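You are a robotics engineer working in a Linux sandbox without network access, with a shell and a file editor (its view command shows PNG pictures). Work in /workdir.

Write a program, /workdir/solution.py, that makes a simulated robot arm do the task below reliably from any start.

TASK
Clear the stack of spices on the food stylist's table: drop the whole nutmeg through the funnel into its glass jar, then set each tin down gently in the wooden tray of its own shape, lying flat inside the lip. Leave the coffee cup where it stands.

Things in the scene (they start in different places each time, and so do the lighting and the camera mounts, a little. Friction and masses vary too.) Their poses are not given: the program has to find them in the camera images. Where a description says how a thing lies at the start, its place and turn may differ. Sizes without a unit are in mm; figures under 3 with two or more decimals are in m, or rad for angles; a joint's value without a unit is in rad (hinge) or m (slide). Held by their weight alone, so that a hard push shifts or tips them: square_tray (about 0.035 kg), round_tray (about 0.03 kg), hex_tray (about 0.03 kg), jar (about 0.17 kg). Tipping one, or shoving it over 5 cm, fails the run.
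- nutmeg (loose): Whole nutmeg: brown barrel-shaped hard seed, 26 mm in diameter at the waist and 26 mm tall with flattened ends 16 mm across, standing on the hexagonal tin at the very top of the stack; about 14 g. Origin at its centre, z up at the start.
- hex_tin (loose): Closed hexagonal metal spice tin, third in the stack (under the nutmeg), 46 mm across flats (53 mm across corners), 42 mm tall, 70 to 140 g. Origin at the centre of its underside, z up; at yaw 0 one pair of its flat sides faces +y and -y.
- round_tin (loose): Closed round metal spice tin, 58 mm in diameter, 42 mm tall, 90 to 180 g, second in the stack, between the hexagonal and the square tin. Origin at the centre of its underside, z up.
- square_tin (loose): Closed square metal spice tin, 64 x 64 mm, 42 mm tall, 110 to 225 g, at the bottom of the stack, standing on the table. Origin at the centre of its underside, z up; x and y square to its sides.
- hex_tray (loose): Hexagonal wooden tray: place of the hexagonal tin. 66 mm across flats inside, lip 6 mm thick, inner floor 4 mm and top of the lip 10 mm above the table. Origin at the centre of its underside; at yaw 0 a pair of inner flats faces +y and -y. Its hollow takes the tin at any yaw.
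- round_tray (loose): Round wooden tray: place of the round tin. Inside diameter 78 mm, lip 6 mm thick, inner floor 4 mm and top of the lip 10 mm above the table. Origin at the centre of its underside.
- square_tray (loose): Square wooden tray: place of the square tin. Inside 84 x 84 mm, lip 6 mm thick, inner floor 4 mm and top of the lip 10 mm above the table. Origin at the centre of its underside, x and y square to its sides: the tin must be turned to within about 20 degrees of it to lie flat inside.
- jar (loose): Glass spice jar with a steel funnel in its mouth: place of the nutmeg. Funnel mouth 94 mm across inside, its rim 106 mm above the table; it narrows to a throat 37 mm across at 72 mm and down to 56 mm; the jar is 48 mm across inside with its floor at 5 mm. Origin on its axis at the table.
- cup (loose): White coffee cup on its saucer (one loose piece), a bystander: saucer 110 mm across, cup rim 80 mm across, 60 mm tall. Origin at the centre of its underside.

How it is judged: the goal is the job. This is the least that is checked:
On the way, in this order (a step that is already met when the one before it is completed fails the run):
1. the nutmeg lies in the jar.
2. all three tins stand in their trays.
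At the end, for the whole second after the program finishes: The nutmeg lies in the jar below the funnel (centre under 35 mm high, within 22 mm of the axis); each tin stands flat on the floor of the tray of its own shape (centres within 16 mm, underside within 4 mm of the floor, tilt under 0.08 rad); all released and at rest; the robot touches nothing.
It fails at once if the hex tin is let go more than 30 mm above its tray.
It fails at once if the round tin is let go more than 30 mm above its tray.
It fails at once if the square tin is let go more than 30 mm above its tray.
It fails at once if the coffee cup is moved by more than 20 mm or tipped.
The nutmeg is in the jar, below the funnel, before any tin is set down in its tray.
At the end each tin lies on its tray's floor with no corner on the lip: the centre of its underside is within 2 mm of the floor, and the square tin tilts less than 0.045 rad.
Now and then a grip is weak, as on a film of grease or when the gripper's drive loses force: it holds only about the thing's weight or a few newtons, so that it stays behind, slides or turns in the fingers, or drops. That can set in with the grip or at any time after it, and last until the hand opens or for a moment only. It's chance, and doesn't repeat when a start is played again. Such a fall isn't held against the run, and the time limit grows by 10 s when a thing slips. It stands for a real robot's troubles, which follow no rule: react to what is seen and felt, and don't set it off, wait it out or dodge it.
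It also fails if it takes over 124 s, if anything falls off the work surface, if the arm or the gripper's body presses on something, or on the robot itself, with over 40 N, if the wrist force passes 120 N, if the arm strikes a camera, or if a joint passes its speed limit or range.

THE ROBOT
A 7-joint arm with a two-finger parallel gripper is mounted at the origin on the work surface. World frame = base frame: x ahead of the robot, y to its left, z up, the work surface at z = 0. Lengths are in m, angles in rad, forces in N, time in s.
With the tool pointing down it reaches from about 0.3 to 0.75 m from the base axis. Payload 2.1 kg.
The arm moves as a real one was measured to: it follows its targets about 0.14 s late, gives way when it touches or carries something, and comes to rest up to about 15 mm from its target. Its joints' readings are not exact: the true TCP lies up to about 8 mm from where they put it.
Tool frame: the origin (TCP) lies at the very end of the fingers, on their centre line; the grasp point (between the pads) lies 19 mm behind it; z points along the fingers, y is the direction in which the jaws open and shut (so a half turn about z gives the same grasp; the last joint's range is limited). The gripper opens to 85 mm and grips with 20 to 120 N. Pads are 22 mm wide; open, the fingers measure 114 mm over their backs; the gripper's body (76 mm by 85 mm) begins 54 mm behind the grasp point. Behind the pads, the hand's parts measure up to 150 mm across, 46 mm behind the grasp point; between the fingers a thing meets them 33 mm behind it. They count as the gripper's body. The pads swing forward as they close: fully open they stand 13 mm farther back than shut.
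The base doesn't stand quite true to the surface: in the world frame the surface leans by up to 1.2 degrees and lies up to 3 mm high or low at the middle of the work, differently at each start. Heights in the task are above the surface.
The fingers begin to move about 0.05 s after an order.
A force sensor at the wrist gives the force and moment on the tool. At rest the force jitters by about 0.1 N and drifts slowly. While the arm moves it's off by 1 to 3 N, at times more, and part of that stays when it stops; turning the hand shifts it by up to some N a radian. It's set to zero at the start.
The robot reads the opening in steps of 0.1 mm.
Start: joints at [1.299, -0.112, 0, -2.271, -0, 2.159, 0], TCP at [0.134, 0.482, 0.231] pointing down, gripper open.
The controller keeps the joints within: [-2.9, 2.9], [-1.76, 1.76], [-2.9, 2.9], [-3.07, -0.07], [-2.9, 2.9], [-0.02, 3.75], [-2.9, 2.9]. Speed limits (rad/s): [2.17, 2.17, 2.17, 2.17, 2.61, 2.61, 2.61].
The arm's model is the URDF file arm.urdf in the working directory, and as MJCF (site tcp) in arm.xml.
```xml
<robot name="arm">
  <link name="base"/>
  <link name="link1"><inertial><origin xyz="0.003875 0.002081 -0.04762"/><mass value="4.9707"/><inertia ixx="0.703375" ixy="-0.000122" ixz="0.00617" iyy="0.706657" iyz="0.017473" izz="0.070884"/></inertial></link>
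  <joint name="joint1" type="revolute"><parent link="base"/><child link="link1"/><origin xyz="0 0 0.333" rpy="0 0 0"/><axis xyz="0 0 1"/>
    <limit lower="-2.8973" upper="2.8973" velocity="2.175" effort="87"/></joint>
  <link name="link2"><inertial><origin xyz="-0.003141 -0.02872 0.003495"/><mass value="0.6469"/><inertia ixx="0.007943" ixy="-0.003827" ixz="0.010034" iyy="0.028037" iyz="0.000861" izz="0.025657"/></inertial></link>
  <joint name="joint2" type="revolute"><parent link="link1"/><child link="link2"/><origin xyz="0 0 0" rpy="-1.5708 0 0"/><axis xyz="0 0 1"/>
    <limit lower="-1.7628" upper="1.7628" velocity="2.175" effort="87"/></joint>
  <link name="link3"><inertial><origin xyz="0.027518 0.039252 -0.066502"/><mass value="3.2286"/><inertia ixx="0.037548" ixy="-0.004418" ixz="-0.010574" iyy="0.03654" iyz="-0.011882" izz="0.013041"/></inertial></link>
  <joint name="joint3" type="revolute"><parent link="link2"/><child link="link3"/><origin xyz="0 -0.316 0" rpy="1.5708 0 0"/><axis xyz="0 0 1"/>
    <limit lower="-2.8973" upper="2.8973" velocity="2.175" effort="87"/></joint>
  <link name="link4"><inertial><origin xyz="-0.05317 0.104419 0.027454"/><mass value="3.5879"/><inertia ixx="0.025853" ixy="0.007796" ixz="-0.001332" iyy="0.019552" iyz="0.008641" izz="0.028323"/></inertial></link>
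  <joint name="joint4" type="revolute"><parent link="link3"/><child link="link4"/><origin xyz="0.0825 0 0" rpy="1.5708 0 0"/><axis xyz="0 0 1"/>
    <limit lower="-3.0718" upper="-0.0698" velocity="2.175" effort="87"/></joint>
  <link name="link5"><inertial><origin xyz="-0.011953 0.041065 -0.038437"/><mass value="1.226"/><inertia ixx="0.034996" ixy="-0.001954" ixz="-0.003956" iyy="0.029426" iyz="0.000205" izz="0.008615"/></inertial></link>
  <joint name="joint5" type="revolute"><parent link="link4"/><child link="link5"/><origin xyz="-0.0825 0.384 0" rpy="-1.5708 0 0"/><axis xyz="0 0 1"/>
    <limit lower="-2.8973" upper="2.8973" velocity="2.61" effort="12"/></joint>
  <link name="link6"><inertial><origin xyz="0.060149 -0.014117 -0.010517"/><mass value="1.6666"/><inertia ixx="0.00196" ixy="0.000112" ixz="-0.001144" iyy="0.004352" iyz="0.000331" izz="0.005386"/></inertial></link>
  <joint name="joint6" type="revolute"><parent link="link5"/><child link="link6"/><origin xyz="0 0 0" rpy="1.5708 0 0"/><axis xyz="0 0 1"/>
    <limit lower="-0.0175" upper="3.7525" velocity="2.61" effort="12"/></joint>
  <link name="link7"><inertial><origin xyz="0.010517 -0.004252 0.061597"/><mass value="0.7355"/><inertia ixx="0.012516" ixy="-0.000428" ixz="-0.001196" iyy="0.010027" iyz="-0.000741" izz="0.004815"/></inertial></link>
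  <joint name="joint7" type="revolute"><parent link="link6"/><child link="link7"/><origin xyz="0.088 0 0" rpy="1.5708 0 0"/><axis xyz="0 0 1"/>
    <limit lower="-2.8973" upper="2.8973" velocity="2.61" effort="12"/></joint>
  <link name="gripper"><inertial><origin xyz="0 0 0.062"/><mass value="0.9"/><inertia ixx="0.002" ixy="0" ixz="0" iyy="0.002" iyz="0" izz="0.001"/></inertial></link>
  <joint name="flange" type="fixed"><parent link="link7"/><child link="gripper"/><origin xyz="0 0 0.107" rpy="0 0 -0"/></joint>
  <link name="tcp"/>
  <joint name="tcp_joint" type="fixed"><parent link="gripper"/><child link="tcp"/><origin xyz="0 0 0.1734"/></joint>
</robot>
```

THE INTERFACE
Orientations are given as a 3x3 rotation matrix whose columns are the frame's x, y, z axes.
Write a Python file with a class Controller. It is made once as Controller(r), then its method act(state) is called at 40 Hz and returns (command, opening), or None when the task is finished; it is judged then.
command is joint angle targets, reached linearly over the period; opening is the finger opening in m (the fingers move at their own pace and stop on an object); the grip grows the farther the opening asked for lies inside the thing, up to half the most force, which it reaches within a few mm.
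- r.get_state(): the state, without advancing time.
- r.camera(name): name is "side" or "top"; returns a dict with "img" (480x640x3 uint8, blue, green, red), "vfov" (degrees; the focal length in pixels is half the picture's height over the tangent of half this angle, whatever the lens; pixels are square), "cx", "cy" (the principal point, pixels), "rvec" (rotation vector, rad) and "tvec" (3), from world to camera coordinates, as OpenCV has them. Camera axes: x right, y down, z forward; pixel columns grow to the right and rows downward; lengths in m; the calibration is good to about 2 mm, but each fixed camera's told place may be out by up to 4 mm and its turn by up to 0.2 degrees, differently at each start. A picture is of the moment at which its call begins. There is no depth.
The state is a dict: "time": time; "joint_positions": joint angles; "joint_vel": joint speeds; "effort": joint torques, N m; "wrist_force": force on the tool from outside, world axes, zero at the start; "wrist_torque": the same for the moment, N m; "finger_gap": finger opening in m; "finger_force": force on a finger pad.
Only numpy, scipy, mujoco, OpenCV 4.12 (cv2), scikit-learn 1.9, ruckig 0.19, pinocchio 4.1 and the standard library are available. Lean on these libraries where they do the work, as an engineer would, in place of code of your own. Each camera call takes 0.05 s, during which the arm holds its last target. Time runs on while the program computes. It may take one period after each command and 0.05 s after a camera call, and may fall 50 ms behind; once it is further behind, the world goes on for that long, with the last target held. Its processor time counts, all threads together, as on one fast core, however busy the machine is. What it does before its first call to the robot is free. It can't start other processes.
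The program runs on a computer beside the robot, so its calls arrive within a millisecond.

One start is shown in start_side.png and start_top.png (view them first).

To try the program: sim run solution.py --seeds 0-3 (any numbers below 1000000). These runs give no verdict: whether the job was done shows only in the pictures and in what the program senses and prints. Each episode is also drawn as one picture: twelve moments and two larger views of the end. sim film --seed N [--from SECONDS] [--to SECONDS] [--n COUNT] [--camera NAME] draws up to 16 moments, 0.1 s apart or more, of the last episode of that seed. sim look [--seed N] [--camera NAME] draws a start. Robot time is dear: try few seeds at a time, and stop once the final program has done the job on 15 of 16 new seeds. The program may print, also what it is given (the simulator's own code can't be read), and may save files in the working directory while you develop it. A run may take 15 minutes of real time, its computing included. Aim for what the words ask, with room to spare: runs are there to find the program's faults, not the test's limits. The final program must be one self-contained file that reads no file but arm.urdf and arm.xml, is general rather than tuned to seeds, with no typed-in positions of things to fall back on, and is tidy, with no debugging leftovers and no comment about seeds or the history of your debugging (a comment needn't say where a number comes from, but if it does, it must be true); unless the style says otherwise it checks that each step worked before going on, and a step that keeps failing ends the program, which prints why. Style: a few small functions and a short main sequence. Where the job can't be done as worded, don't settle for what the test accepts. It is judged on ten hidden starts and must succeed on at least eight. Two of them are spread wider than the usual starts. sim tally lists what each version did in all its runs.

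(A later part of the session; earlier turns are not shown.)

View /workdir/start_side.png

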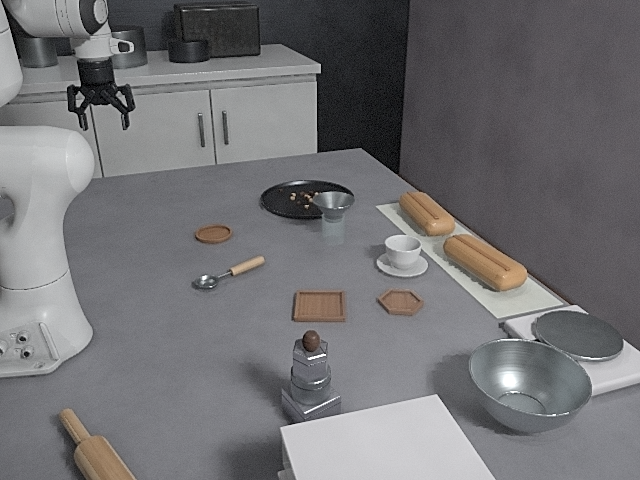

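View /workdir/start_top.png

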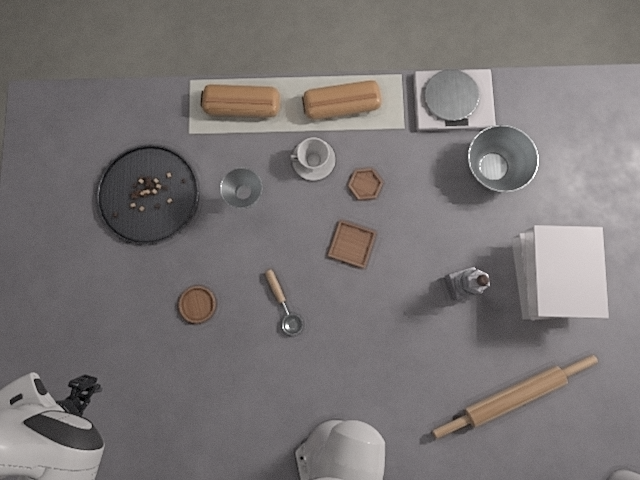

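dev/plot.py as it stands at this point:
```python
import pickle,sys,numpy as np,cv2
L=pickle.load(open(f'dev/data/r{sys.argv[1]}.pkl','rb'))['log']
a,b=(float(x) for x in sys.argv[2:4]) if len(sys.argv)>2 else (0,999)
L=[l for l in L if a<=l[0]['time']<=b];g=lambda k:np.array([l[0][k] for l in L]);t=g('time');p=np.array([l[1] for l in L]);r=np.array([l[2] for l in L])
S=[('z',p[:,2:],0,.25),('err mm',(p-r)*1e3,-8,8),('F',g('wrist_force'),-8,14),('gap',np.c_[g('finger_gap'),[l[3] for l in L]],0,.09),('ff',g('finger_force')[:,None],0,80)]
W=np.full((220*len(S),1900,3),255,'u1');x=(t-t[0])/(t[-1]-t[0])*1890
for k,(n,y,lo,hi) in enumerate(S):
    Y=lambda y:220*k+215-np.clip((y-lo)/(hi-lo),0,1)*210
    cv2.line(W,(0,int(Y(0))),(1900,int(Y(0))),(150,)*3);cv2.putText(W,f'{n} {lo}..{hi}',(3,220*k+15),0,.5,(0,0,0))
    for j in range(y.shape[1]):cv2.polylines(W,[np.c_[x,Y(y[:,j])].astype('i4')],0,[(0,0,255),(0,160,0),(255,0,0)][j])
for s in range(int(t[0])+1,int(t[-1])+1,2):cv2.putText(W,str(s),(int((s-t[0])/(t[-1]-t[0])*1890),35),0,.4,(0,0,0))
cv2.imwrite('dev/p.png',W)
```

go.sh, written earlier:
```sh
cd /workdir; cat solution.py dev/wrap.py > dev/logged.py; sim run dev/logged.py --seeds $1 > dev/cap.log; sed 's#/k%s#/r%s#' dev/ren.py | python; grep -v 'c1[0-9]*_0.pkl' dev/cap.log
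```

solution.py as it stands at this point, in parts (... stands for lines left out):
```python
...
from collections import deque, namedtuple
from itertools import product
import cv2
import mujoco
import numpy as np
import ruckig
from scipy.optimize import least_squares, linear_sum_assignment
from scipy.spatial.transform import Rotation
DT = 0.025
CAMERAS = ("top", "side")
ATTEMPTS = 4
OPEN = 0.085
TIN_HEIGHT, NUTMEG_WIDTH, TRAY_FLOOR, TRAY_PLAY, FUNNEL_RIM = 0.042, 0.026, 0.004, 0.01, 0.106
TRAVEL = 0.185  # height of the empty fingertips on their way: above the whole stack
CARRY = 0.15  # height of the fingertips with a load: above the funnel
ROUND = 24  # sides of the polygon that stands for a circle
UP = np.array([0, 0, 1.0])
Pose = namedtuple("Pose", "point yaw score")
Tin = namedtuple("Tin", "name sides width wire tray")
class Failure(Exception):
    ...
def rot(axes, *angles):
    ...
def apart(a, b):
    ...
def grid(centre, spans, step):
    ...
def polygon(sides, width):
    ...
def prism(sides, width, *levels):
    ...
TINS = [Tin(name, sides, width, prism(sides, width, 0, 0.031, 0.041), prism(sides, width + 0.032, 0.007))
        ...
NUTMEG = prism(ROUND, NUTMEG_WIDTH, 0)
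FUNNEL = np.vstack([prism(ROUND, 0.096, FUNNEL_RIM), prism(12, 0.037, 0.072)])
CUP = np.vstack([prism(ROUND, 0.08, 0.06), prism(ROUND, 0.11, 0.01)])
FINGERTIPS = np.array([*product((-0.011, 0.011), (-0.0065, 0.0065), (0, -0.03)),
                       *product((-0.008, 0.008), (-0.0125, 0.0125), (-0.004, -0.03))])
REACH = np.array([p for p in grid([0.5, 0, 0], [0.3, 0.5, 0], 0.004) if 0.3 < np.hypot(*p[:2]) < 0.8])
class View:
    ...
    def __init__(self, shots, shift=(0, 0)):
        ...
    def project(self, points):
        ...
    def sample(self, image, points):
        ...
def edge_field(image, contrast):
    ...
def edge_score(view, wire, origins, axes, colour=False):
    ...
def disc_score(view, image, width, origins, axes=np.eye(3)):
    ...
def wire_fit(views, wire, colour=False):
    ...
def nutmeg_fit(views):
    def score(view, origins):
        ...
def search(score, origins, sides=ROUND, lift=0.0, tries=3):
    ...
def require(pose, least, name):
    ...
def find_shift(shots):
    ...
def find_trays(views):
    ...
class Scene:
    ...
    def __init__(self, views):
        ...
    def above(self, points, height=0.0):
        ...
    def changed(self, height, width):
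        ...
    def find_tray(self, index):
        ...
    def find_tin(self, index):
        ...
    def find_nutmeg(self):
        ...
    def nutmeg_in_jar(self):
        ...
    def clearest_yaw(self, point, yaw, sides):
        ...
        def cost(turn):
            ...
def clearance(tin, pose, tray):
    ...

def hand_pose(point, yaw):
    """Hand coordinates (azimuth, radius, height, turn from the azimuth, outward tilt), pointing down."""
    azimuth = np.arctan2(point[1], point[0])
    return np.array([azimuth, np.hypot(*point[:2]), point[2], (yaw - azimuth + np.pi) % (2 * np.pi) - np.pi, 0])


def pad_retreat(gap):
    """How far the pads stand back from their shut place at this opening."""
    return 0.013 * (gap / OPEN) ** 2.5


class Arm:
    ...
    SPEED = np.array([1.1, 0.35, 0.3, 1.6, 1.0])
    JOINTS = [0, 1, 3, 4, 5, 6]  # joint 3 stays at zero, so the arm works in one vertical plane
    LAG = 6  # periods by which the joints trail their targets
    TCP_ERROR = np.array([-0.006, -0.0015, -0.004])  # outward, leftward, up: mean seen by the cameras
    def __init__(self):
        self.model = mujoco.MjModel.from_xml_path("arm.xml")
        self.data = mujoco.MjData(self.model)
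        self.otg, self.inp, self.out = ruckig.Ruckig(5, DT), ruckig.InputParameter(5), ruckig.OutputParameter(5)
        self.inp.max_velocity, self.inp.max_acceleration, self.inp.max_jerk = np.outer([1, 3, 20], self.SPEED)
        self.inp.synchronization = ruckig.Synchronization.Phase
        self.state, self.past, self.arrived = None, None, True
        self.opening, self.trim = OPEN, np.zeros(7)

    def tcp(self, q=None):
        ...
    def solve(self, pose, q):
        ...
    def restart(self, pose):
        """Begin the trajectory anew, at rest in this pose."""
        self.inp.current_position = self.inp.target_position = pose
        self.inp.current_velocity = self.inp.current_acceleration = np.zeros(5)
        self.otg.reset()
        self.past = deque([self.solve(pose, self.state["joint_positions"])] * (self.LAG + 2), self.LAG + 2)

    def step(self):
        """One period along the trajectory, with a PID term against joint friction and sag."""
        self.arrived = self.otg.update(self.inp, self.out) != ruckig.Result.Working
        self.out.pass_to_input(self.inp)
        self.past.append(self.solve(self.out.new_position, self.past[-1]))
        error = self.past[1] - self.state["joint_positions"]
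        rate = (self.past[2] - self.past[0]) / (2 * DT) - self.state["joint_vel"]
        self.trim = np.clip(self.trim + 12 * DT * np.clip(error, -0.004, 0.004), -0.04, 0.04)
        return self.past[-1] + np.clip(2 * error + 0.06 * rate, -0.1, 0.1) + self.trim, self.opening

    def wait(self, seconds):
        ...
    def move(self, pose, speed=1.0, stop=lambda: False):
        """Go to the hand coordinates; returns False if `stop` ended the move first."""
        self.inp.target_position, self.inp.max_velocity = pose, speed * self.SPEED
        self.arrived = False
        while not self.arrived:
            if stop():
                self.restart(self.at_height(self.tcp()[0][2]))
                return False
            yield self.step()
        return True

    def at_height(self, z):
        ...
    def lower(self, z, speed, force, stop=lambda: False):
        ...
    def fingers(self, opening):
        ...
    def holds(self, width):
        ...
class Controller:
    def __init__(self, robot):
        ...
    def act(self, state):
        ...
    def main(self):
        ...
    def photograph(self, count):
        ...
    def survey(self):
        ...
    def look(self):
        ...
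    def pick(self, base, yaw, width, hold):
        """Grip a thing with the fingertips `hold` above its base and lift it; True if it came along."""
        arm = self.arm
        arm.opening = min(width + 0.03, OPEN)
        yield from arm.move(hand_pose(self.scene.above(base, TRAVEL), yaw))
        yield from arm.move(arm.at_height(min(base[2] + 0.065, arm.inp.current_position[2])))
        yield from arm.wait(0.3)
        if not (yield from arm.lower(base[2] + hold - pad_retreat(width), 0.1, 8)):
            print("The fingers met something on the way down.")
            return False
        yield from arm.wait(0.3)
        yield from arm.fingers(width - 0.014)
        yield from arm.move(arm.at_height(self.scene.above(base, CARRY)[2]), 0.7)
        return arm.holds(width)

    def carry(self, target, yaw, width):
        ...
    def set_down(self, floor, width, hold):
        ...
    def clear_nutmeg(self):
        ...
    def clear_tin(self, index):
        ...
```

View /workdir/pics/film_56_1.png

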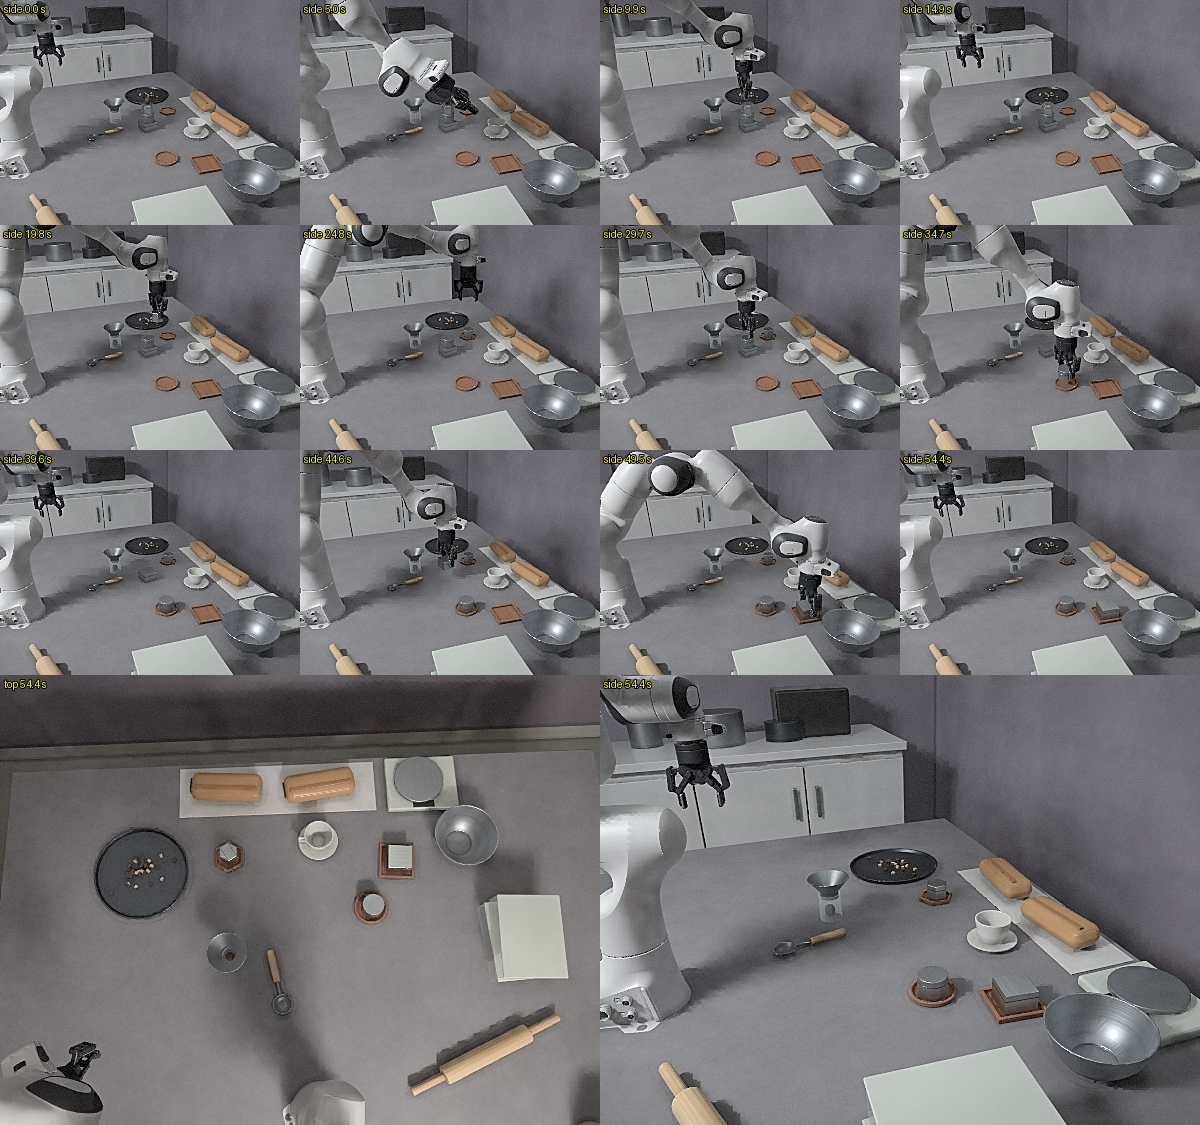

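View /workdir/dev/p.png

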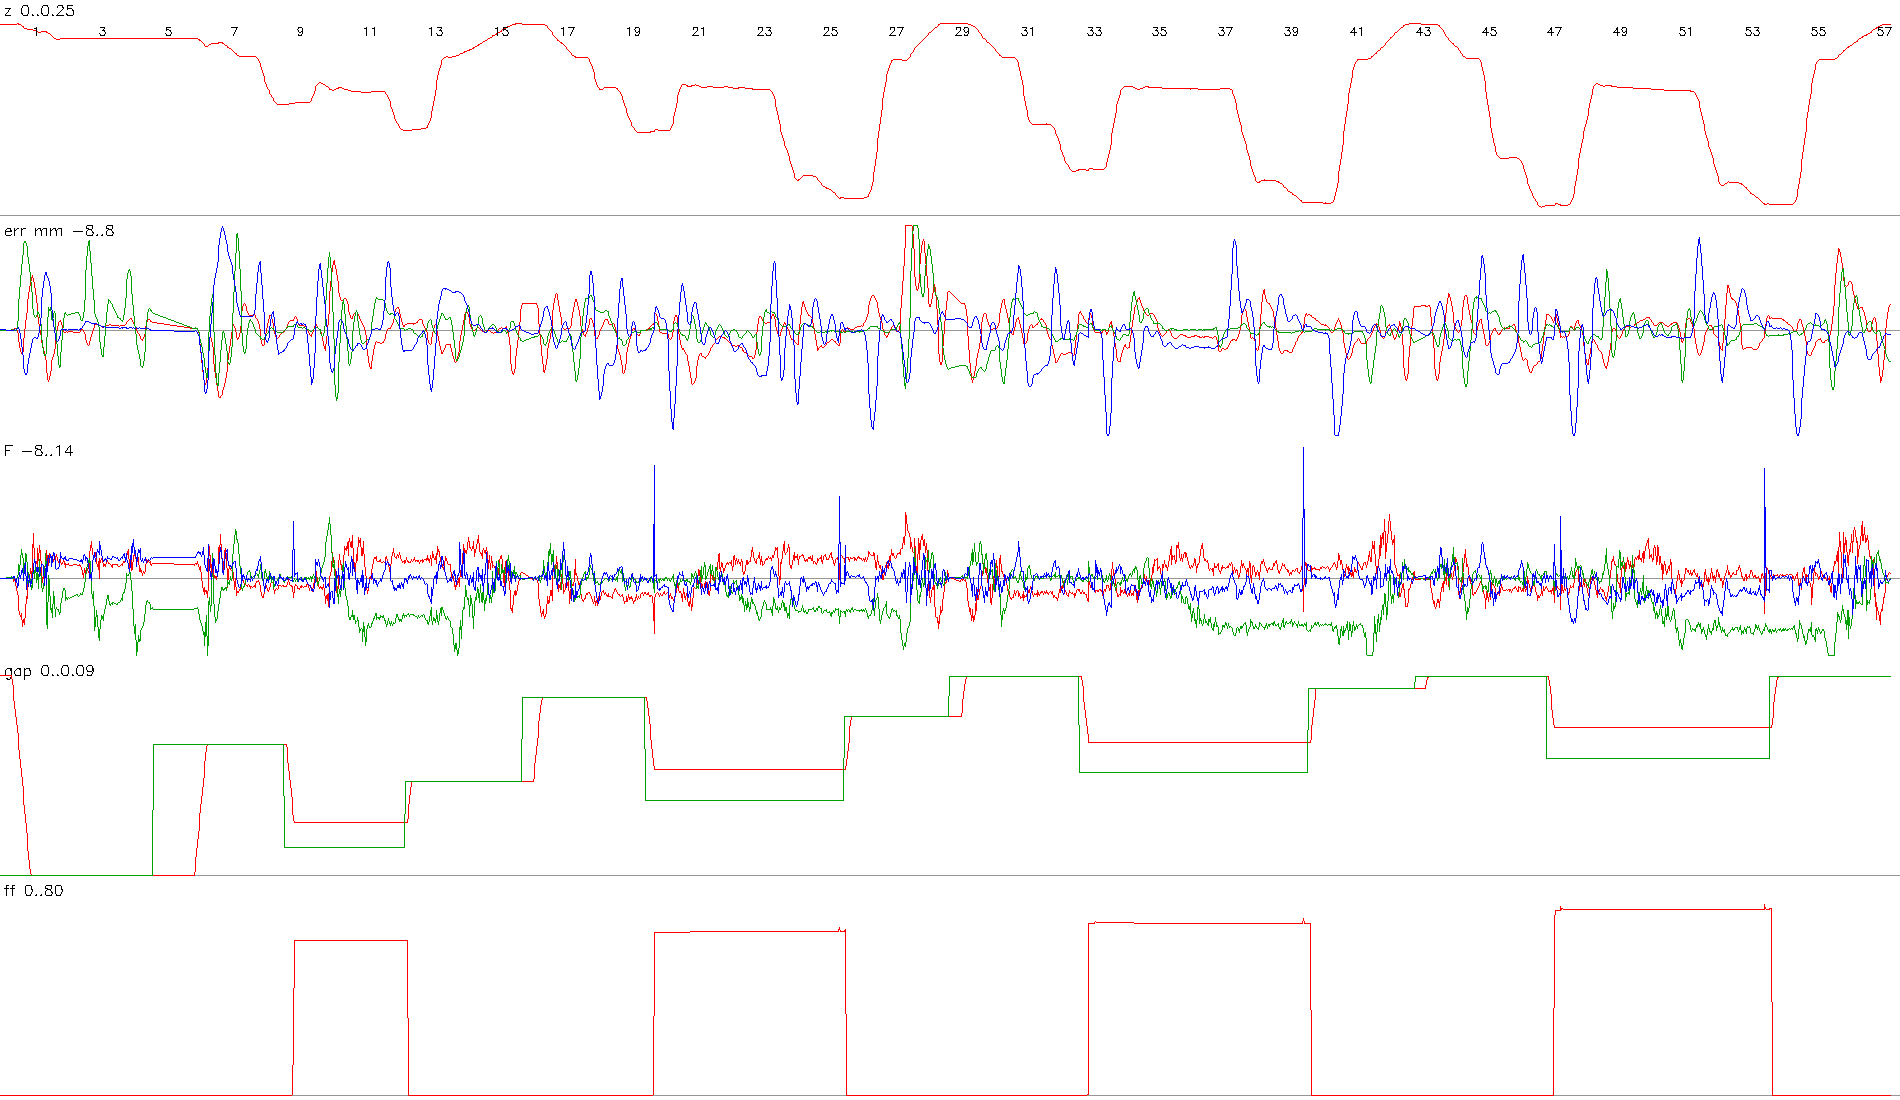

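```bash
cd /workdir; python - <<'E'
s=open('solution.py').read()
def rep(a,b):
    global s
    assert s.count(a)==1,a
    s=s.replace(a,b)
def between(a,b,new):
    global s
    i=s.index(a);j=s.index(b,i);s=s[:i]+new+s[j:]
between('        self.otg, self.inp','        self.opening, self.trim','        self.state = self.pose = self.past = None\n')
between('        self.inp.current_position = self.inp.target','        self.past = deque','        self.pose = pose\n')
between('        self.arrived = self.otg','        error = self.past[1]','        self.past.append(self.solve(self.pose, self.past[-1]))\n')
between('        self.inp.target_position, self.inp.max_v','    def lower','''        start = self.pose
        for share in ramp(np.max(abs(pose - start) / self.SPEED), speed):
            if stop():
                self.restart(self.at_height(self.tcp()[0][2]))
                return False
            self.pose = start + share * (pose - start)
            yield self.step()
        return True

    def at_height(self, z):
        return np.r_[self.pose[:2], z, self.pose[3:]]

''')
rep('def pad_retreat','''def ramp(length, speed):
    """Share of a jerk-limited move done at each period. Its length is in seconds at full speed."""
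    if length < 1e-3:
        return [1.0]
    move, trajectory = ruckig.InputParameter(1), ruckig.Trajectory(1)
    move.target_position, move.max_velocity, move.max_acceleration, move.max_jerk = [length], [speed], [3], [20]
    ruckig.Ruckig(1).calculate(move, trajectory)
    return [trajectory.at_time(t)[0][0] / length for t in np.arange(DT, trajectory.duration + DT, DT)]


def pad_retreat''')
rep('arm.inp.current_position[2]','arm.pose[2]')
open('solution.py','w').write(s)
E
cat >> dev/wrap.py <<'E'
Pose.__repr__=lambda p:'%s %.0f %.2f'%((p.point*1e3).round(1),np.degrees(p.yaw),p.score)
E
bash dev/go.sh 3-10
```

```text
seed 3: ran (59.28 s, 1.71 s of it while the program computed)
  peaks (forces smoothed over 0.04 s; joint_speed as a share of its limit): {'wrist_N': 11.86, 'joint_speed': 0.83}
  printed:
    nutmeg outside [ 627.3 -264.7  133.6] 0 0.12
    in jar [0.5236081, 0.17953444]
    hex [ 640.  -273.    82.4] 50 0.51 [399.  365.3  -8.3] 25 0.51 -0.6738043122919953
    down 5.2
    hex [402.  368.6  -2.8] 23 0.45 [399.  366.   -8.3] 27 0.38 0.005413008955649258
    round [ 643.7 -273.    40.4] 0 0.50 [ 369.  -340.    -5.5] 0 0.51 -0.272680700503476
    down -2.8
    round [ 368.7 -340.    -3.5] 0 0.55 [ 369.6 -341.3   -5.4] 0 0.41 0.008424166975080229
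    square [ 643.  -270.7   -0.2] 68 0.53 [515.4   6.7  -5.1] 70 0.52 -0.2079912700471448
    down 4.5
    square [516.    3.3   0.3] 72 0.65 [516.7   6.   -5.1] 70 0.43 0.0062611084940609185
    Done: the nutmeg is in the jar and the tins are in their trays.
seed 4: ran (55.28 s, 1.62 s of it while the program computed)
  peaks (forces smoothed over 0.04 s; joint_speed as a share of its limit): {'wrist_N': 10.03, 'joint_speed': 0.81}
  printed:
    nutmeg outside [722.7  49.4 145.7] 0 0.26
    in jar [0.3887282, 0.041942865]
    hex [703.7  56.   85.5] 0 0.45 [499.3  78.3  -0.2] 52 0.57 -0.17325267023787108
    down 2.7
    hex [501.3  80.7   5.2] 50 0.45 [500.6  79.   -0.2] -7 0.48 0.007513672310438091
    round [705.   55.1  41.5] 0 0.43 [ 627.3 -204.3   -0.2] 0 0.63 -0.2606713991438502
    down 1.4
    round [ 628.  -203.3    5.1] 0 0.54 [ 629.  -205.6   -0.3] 0 0.46 0.0075081415712957705
    square [702.7  54.4   0.8] 25 0.59 [547.7 257.3  -0.3] 72 0.55 -0.213978027623524
    down 1.2
    square [550.6 256.6   5. ] 72 0.51 [549.  258.   -0.3] 72 0.42 0.008042052068999585
    Done: the nutmeg is in the jar and the tins are in their trays.
seed 5: ran (56.51 s, 1.51 s of it while the program computed)
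  peaks (forces smoothed over 0.04 s; joint_speed as a share of its limit): {'wrist_N': 11.6, 'joint_speed': 0.79}
  printed:
    nutmeg outside [ 424.  -175.3    2. ] 0 0.13
    in jar [0.6167989, 0.20572259]
    hex [ 413.  -167.7   77.7] 40 0.49 [424.3 364.   -1.2] 20 0.54 -0.48892437383216225
    down 4.0
    hex [428.  366.    4.2] 22 0.33 [424.3 364.7  -1.2] 20 0.38 0.006187158722663594
    round [ 414.  -165.3   36.3] 0 0.42 [475.  -52.7  -5.1] 0 0.58 -0.11801446046612774
    down 2.3
    round [478.  -52.7  -0.4] 0 0.63 [476.3 -52.7  -5.1] 0 0.48 0.008299999999999995
    square [ 414.6 -161.    -6.3] 50 0.57 [683.7 208.7  -2.7] 63 0.53 -0.44773835464252276
    down 4.4
    square [686.6 210.6   2.7] 63 0.54 [683.  206.4  -2.7] 62 0.33 0.0037696113526022035
    Done: the nutmeg is in the jar and the tins are in their trays.
seed 6: ran (56.75 s, 1.8 s of it while the program computed)
  peaks (forces smoothed over 0.04 s; joint_speed as a share of its limit): {'wrist_N': 9.06, 'joint_speed': 0.67}
  printed:
    nutmeg outside [ 518.  -183.3   10. ] 0 0.13
    in jar [0.32287076, 0.006297829]
    hex [ 510.4 -164.3   86.7] -3 0.35 [660.4 -96.3  -1.6] 17 0.54 -0.14546130948083205
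    down 3.0
    hex [ 663.3 -100.7    3. ] 13 0.43 [659.8 -95.   -1.5] 17 0.34 0.002765388954356379
    round [ 507.4 -170.3   44.7] 0 0.51 [468.  311.4   2.6] 0 0.57 -0.47169999999999995
    down 2.4
    round [465.4 310.6   8.1] 0 0.49 [468.  312.8   2.6] 0 0.47 0.006605887450304659
    square [ 506.4 -168.7    0.6] 62 0.53 [607.3 165.    0.2] 80 0.52 -0.3445630621527072
    down -0.2
    square [607.3 165.3   4.9] 78 0.61 [608.  165.    0.2] 80 0.40 0.008296232790102165
    Done: the nutmeg is in the jar and the tins are in their trays.
seed 7: ran (56.8 s, 0.85 s of it while the program computed)
  peaks (forces smoothed over 0.04 s; joint_speed as a share of its limit): {'wrist_N': 13.87, 'joint_speed': 0.95}
  printed:
    nutmeg outside [430.7  14.    5.6] 0 0.15
    in jar [0.74000937, 0.029799925]
    hex [438.3  36.   83.6] 13 0.46 [ 444.6 -301.    -4.3] 3 0.54 -0.3287716197675232
    down -4.4
    hex [ 446.7 -304.7   -2.3] 0 0.52 [ 445.9 -303.3   -4.4] 2 0.37 0.008181426940102501
    round [439.3  37.7  39.6] 0 0.45 [517.7 240.   -0.5] 0 0.55 -0.20569820779431616
    down 3.7
    round [519.3 244.6   5. ] 0 0.59 [519.  241.7  -0.5] 0 0.40 0.007099999999999988
    square [442.3  38.3  -1.7] 10 0.55 [ 591.4 -194.9   -2.2] 18 0.54 -0.26242316805895194
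    down -0.2
    square [ 593.3 -195.3   -0.2] 17 0.50 [ 593.1 -195.6   -2.2] 18 0.41 0.008889414287744868
    Done: the nutmeg is in the jar and the tins are in their trays.
seed 8: ran (57.57 s, 1.24 s of it while the program computed)
  peaks (forces smoothed over 0.04 s; joint_speed as a share of its limit): {'wrist_N': 9.69, 'joint_speed': 0.66}
  printed:
    nutmeg outside [ 452.  -289.3  142.3] 0 0.25
    in jar [0.06818896, 0.20185767]
    hex [ 429.3 -267.    83.6] 38 0.44 [ 521.6 -118.4   -2.9] 55 0.57 -0.1489301229292462
    down 1.3
    hex [ 522.  -118.    -0.2] -2 0.47 [ 522.9 -119.1   -2.9] -5 0.49 0.007915993945635812
    round [ 430.  -267.7   40.9] 0 0.51 [386.3 354.   -3.5] 0 0.58 -0.6117
    down 1.6
    round [387.3 358.    1.9] 0 0.58 [386.3 355.7  -3.5] 0 0.42 0.007508141571295791
    square [ 428.7 -264.6   -1. ] 38 0.55 [433.   -3.   -2.9] 83 0.55 -0.26354695314441645
    down 0.2
    square [436.   -5.3   2.5] 83 0.62 [433.7  -3.   -2.9] 83 0.47 0.007445606534850595
    Done: the nutmeg is in the jar and the tins are in their trays.
seed 9: ran (64.99 s, 1.84 s of it while the program computed)
  peaks (forces smoothed over 0.04 s; joint_speed as a share of its limit): {'wrist_N': 11.05, 'joint_speed': 0.94}
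  printed:
    nutmeg outside [430.  -90.   15.2] 0 0.16
    in jar [0.82335615, 0.038114317]
    hex [428.7 -82.4  85.6] 38 0.43 [459.9 306.4  -3.6] 17 0.51 -0.35657841596258955
    down 1.8
    hex [465.3 308.    1.7] 17 0.39 [460.6 306.4  -3.6] 15 0.39 0.005150432056366512
    round [428.7 -84.7  41.5] 0 0.54 [ 545.3 -102.8   -2.5] 0 0.58 -0.10731157606166103
    down 1.9
    round [ 546.  -103.3    1.5] 0 0.61 [ 547.  -105.2   -2.4] 0 0.47 0.007854551732809543
    square [432.7 -86.7   0.8] 12 0.41 [702.8  85.1  -4.1] 23 0.51 -0.3117198648372514
    square [435.  -87.4   1.4] 12 0.41 [702.8  85.1  -4.2] 23 0.51 -0.3098829657533779
    The square tin is not in its tray: fetching it again.
    down 2.7
    square [702.   82.    1.2] 23 0.60 [705.1  84.8  -4.2] 25 0.39 0.00504480739782328
    Done: the nutmeg is in the jar and the tins are in their trays.
seed 10: ran (43.54 s, 1.14 s of it while the program computed)
  peaks (forces smoothed over 0.04 s; joint_speed as a share of its limit): {'wrist_N': 9.91, 'joint_speed': 0.73}
  printed:
    nutmeg outside [ 517.3 -203.4  128.3] 0 0.26
    in jar [0.0734345, 0.009945398]
    hex [ 542.  -216.3   80.8] 5 0.43 [ 523.4 -361.7   -3.1] 25 0.58 -0.12292786393562377
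    down -0.9
    hex [ 521.3 -366.    -1. ] 30 0.31 [ 522.7 -363.    -3.1] 25 0.41 0.00566971279478538
    round [ 543.4 -215.7   38.2] 0 0.41 [581.4 -28.3  -3.4] 0 0.60 -0.18084962356046716
    down -10.1
    Stopped: cannot find the round tray
seed 3 drawn, picture: /workdir/pics/film_64_3.png
seed 4 drawn, picture: /workdir/pics/film_64_4.png
seed 5 drawn, picture: /workdir/pics/film_64_5.png
seed 6 drawn, picture: /workdir/pics/film_64_6.png
seed 7 drawn, picture: /workdir/pics/film_64_7.png
seed 8 drawn, picture: /workdir/pics/film_64_8.png
seed 9 drawn, picture: /workdir/pics/film_64_9.png
seed 10 drawn, picture: /workdir/pics/film_64_10.png
8 run
```

```bash
cd /workdir; python dev/plot.py 9 38 52; cp dev/p.png dev/p9.png; python dev/plot.py 10 28 44; sim film --seed 10 --from 33 --to 42 --n 12; python - <<'E'
import pickle,numpy as np
for s in range(3,11):
    L=pickle.load(open(f'dev/data/r{s}.pkl','rb'))['log'];v=np.abs([l[0]['joint_vel'] for l in L])
    i=v.max(1).argmax();print(s,v.max(0).round(2),L[i][0]['time'],L[i][4])
E
```

View /workdir/dev/p.png

View /workdir/dev/p9.png

View /workdir/pics/film_64_10.png

```text
picture: /workdir/pics/part_0_10.png
3 [1.22 0.98 0.13 1.69 0.73 1.82 2.18] 6.425 ['main', 'clear_nutmeg', 'pick', 'move']
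4 [1.22 1.03 0.09 1.77 0.73 1.84 1.34] 6.2917 ['main', 'clear_nutmeg', 'pick', 'move']
5 [1.22 0.91 0.12 1.2  0.73 1.65 2.04] 6.4833 ['main', 'clear_nutmeg', 'pick', 'move']
6 [1.22 0.69 0.1  0.82 0.79 1.74 1.19] 6.475 ['main', 'clear_nutmeg', 'pick', 'move']
7 [1.21 0.82 0.1  0.99 0.82 1.7  2.44] 5.5917 ['main', 'clear_nutmeg', 'pick', 'move']
8 [1.22 0.93 0.1  1.1  0.87 1.72 1.68] 5.9833 ['main', 'clear_nutmeg', 'pick', 'move']
9 [1.21 0.82 0.12 1.13 0.81 1.73 2.42] 6.5167 ['main', 'clear_nutmeg', 'pick', 'move']
10 [1.22 0.72 0.09 1.06 0.85 1.74 1.87] 6.2583 ['main', 'clear_nutmeg', 'pick', 'move']
```

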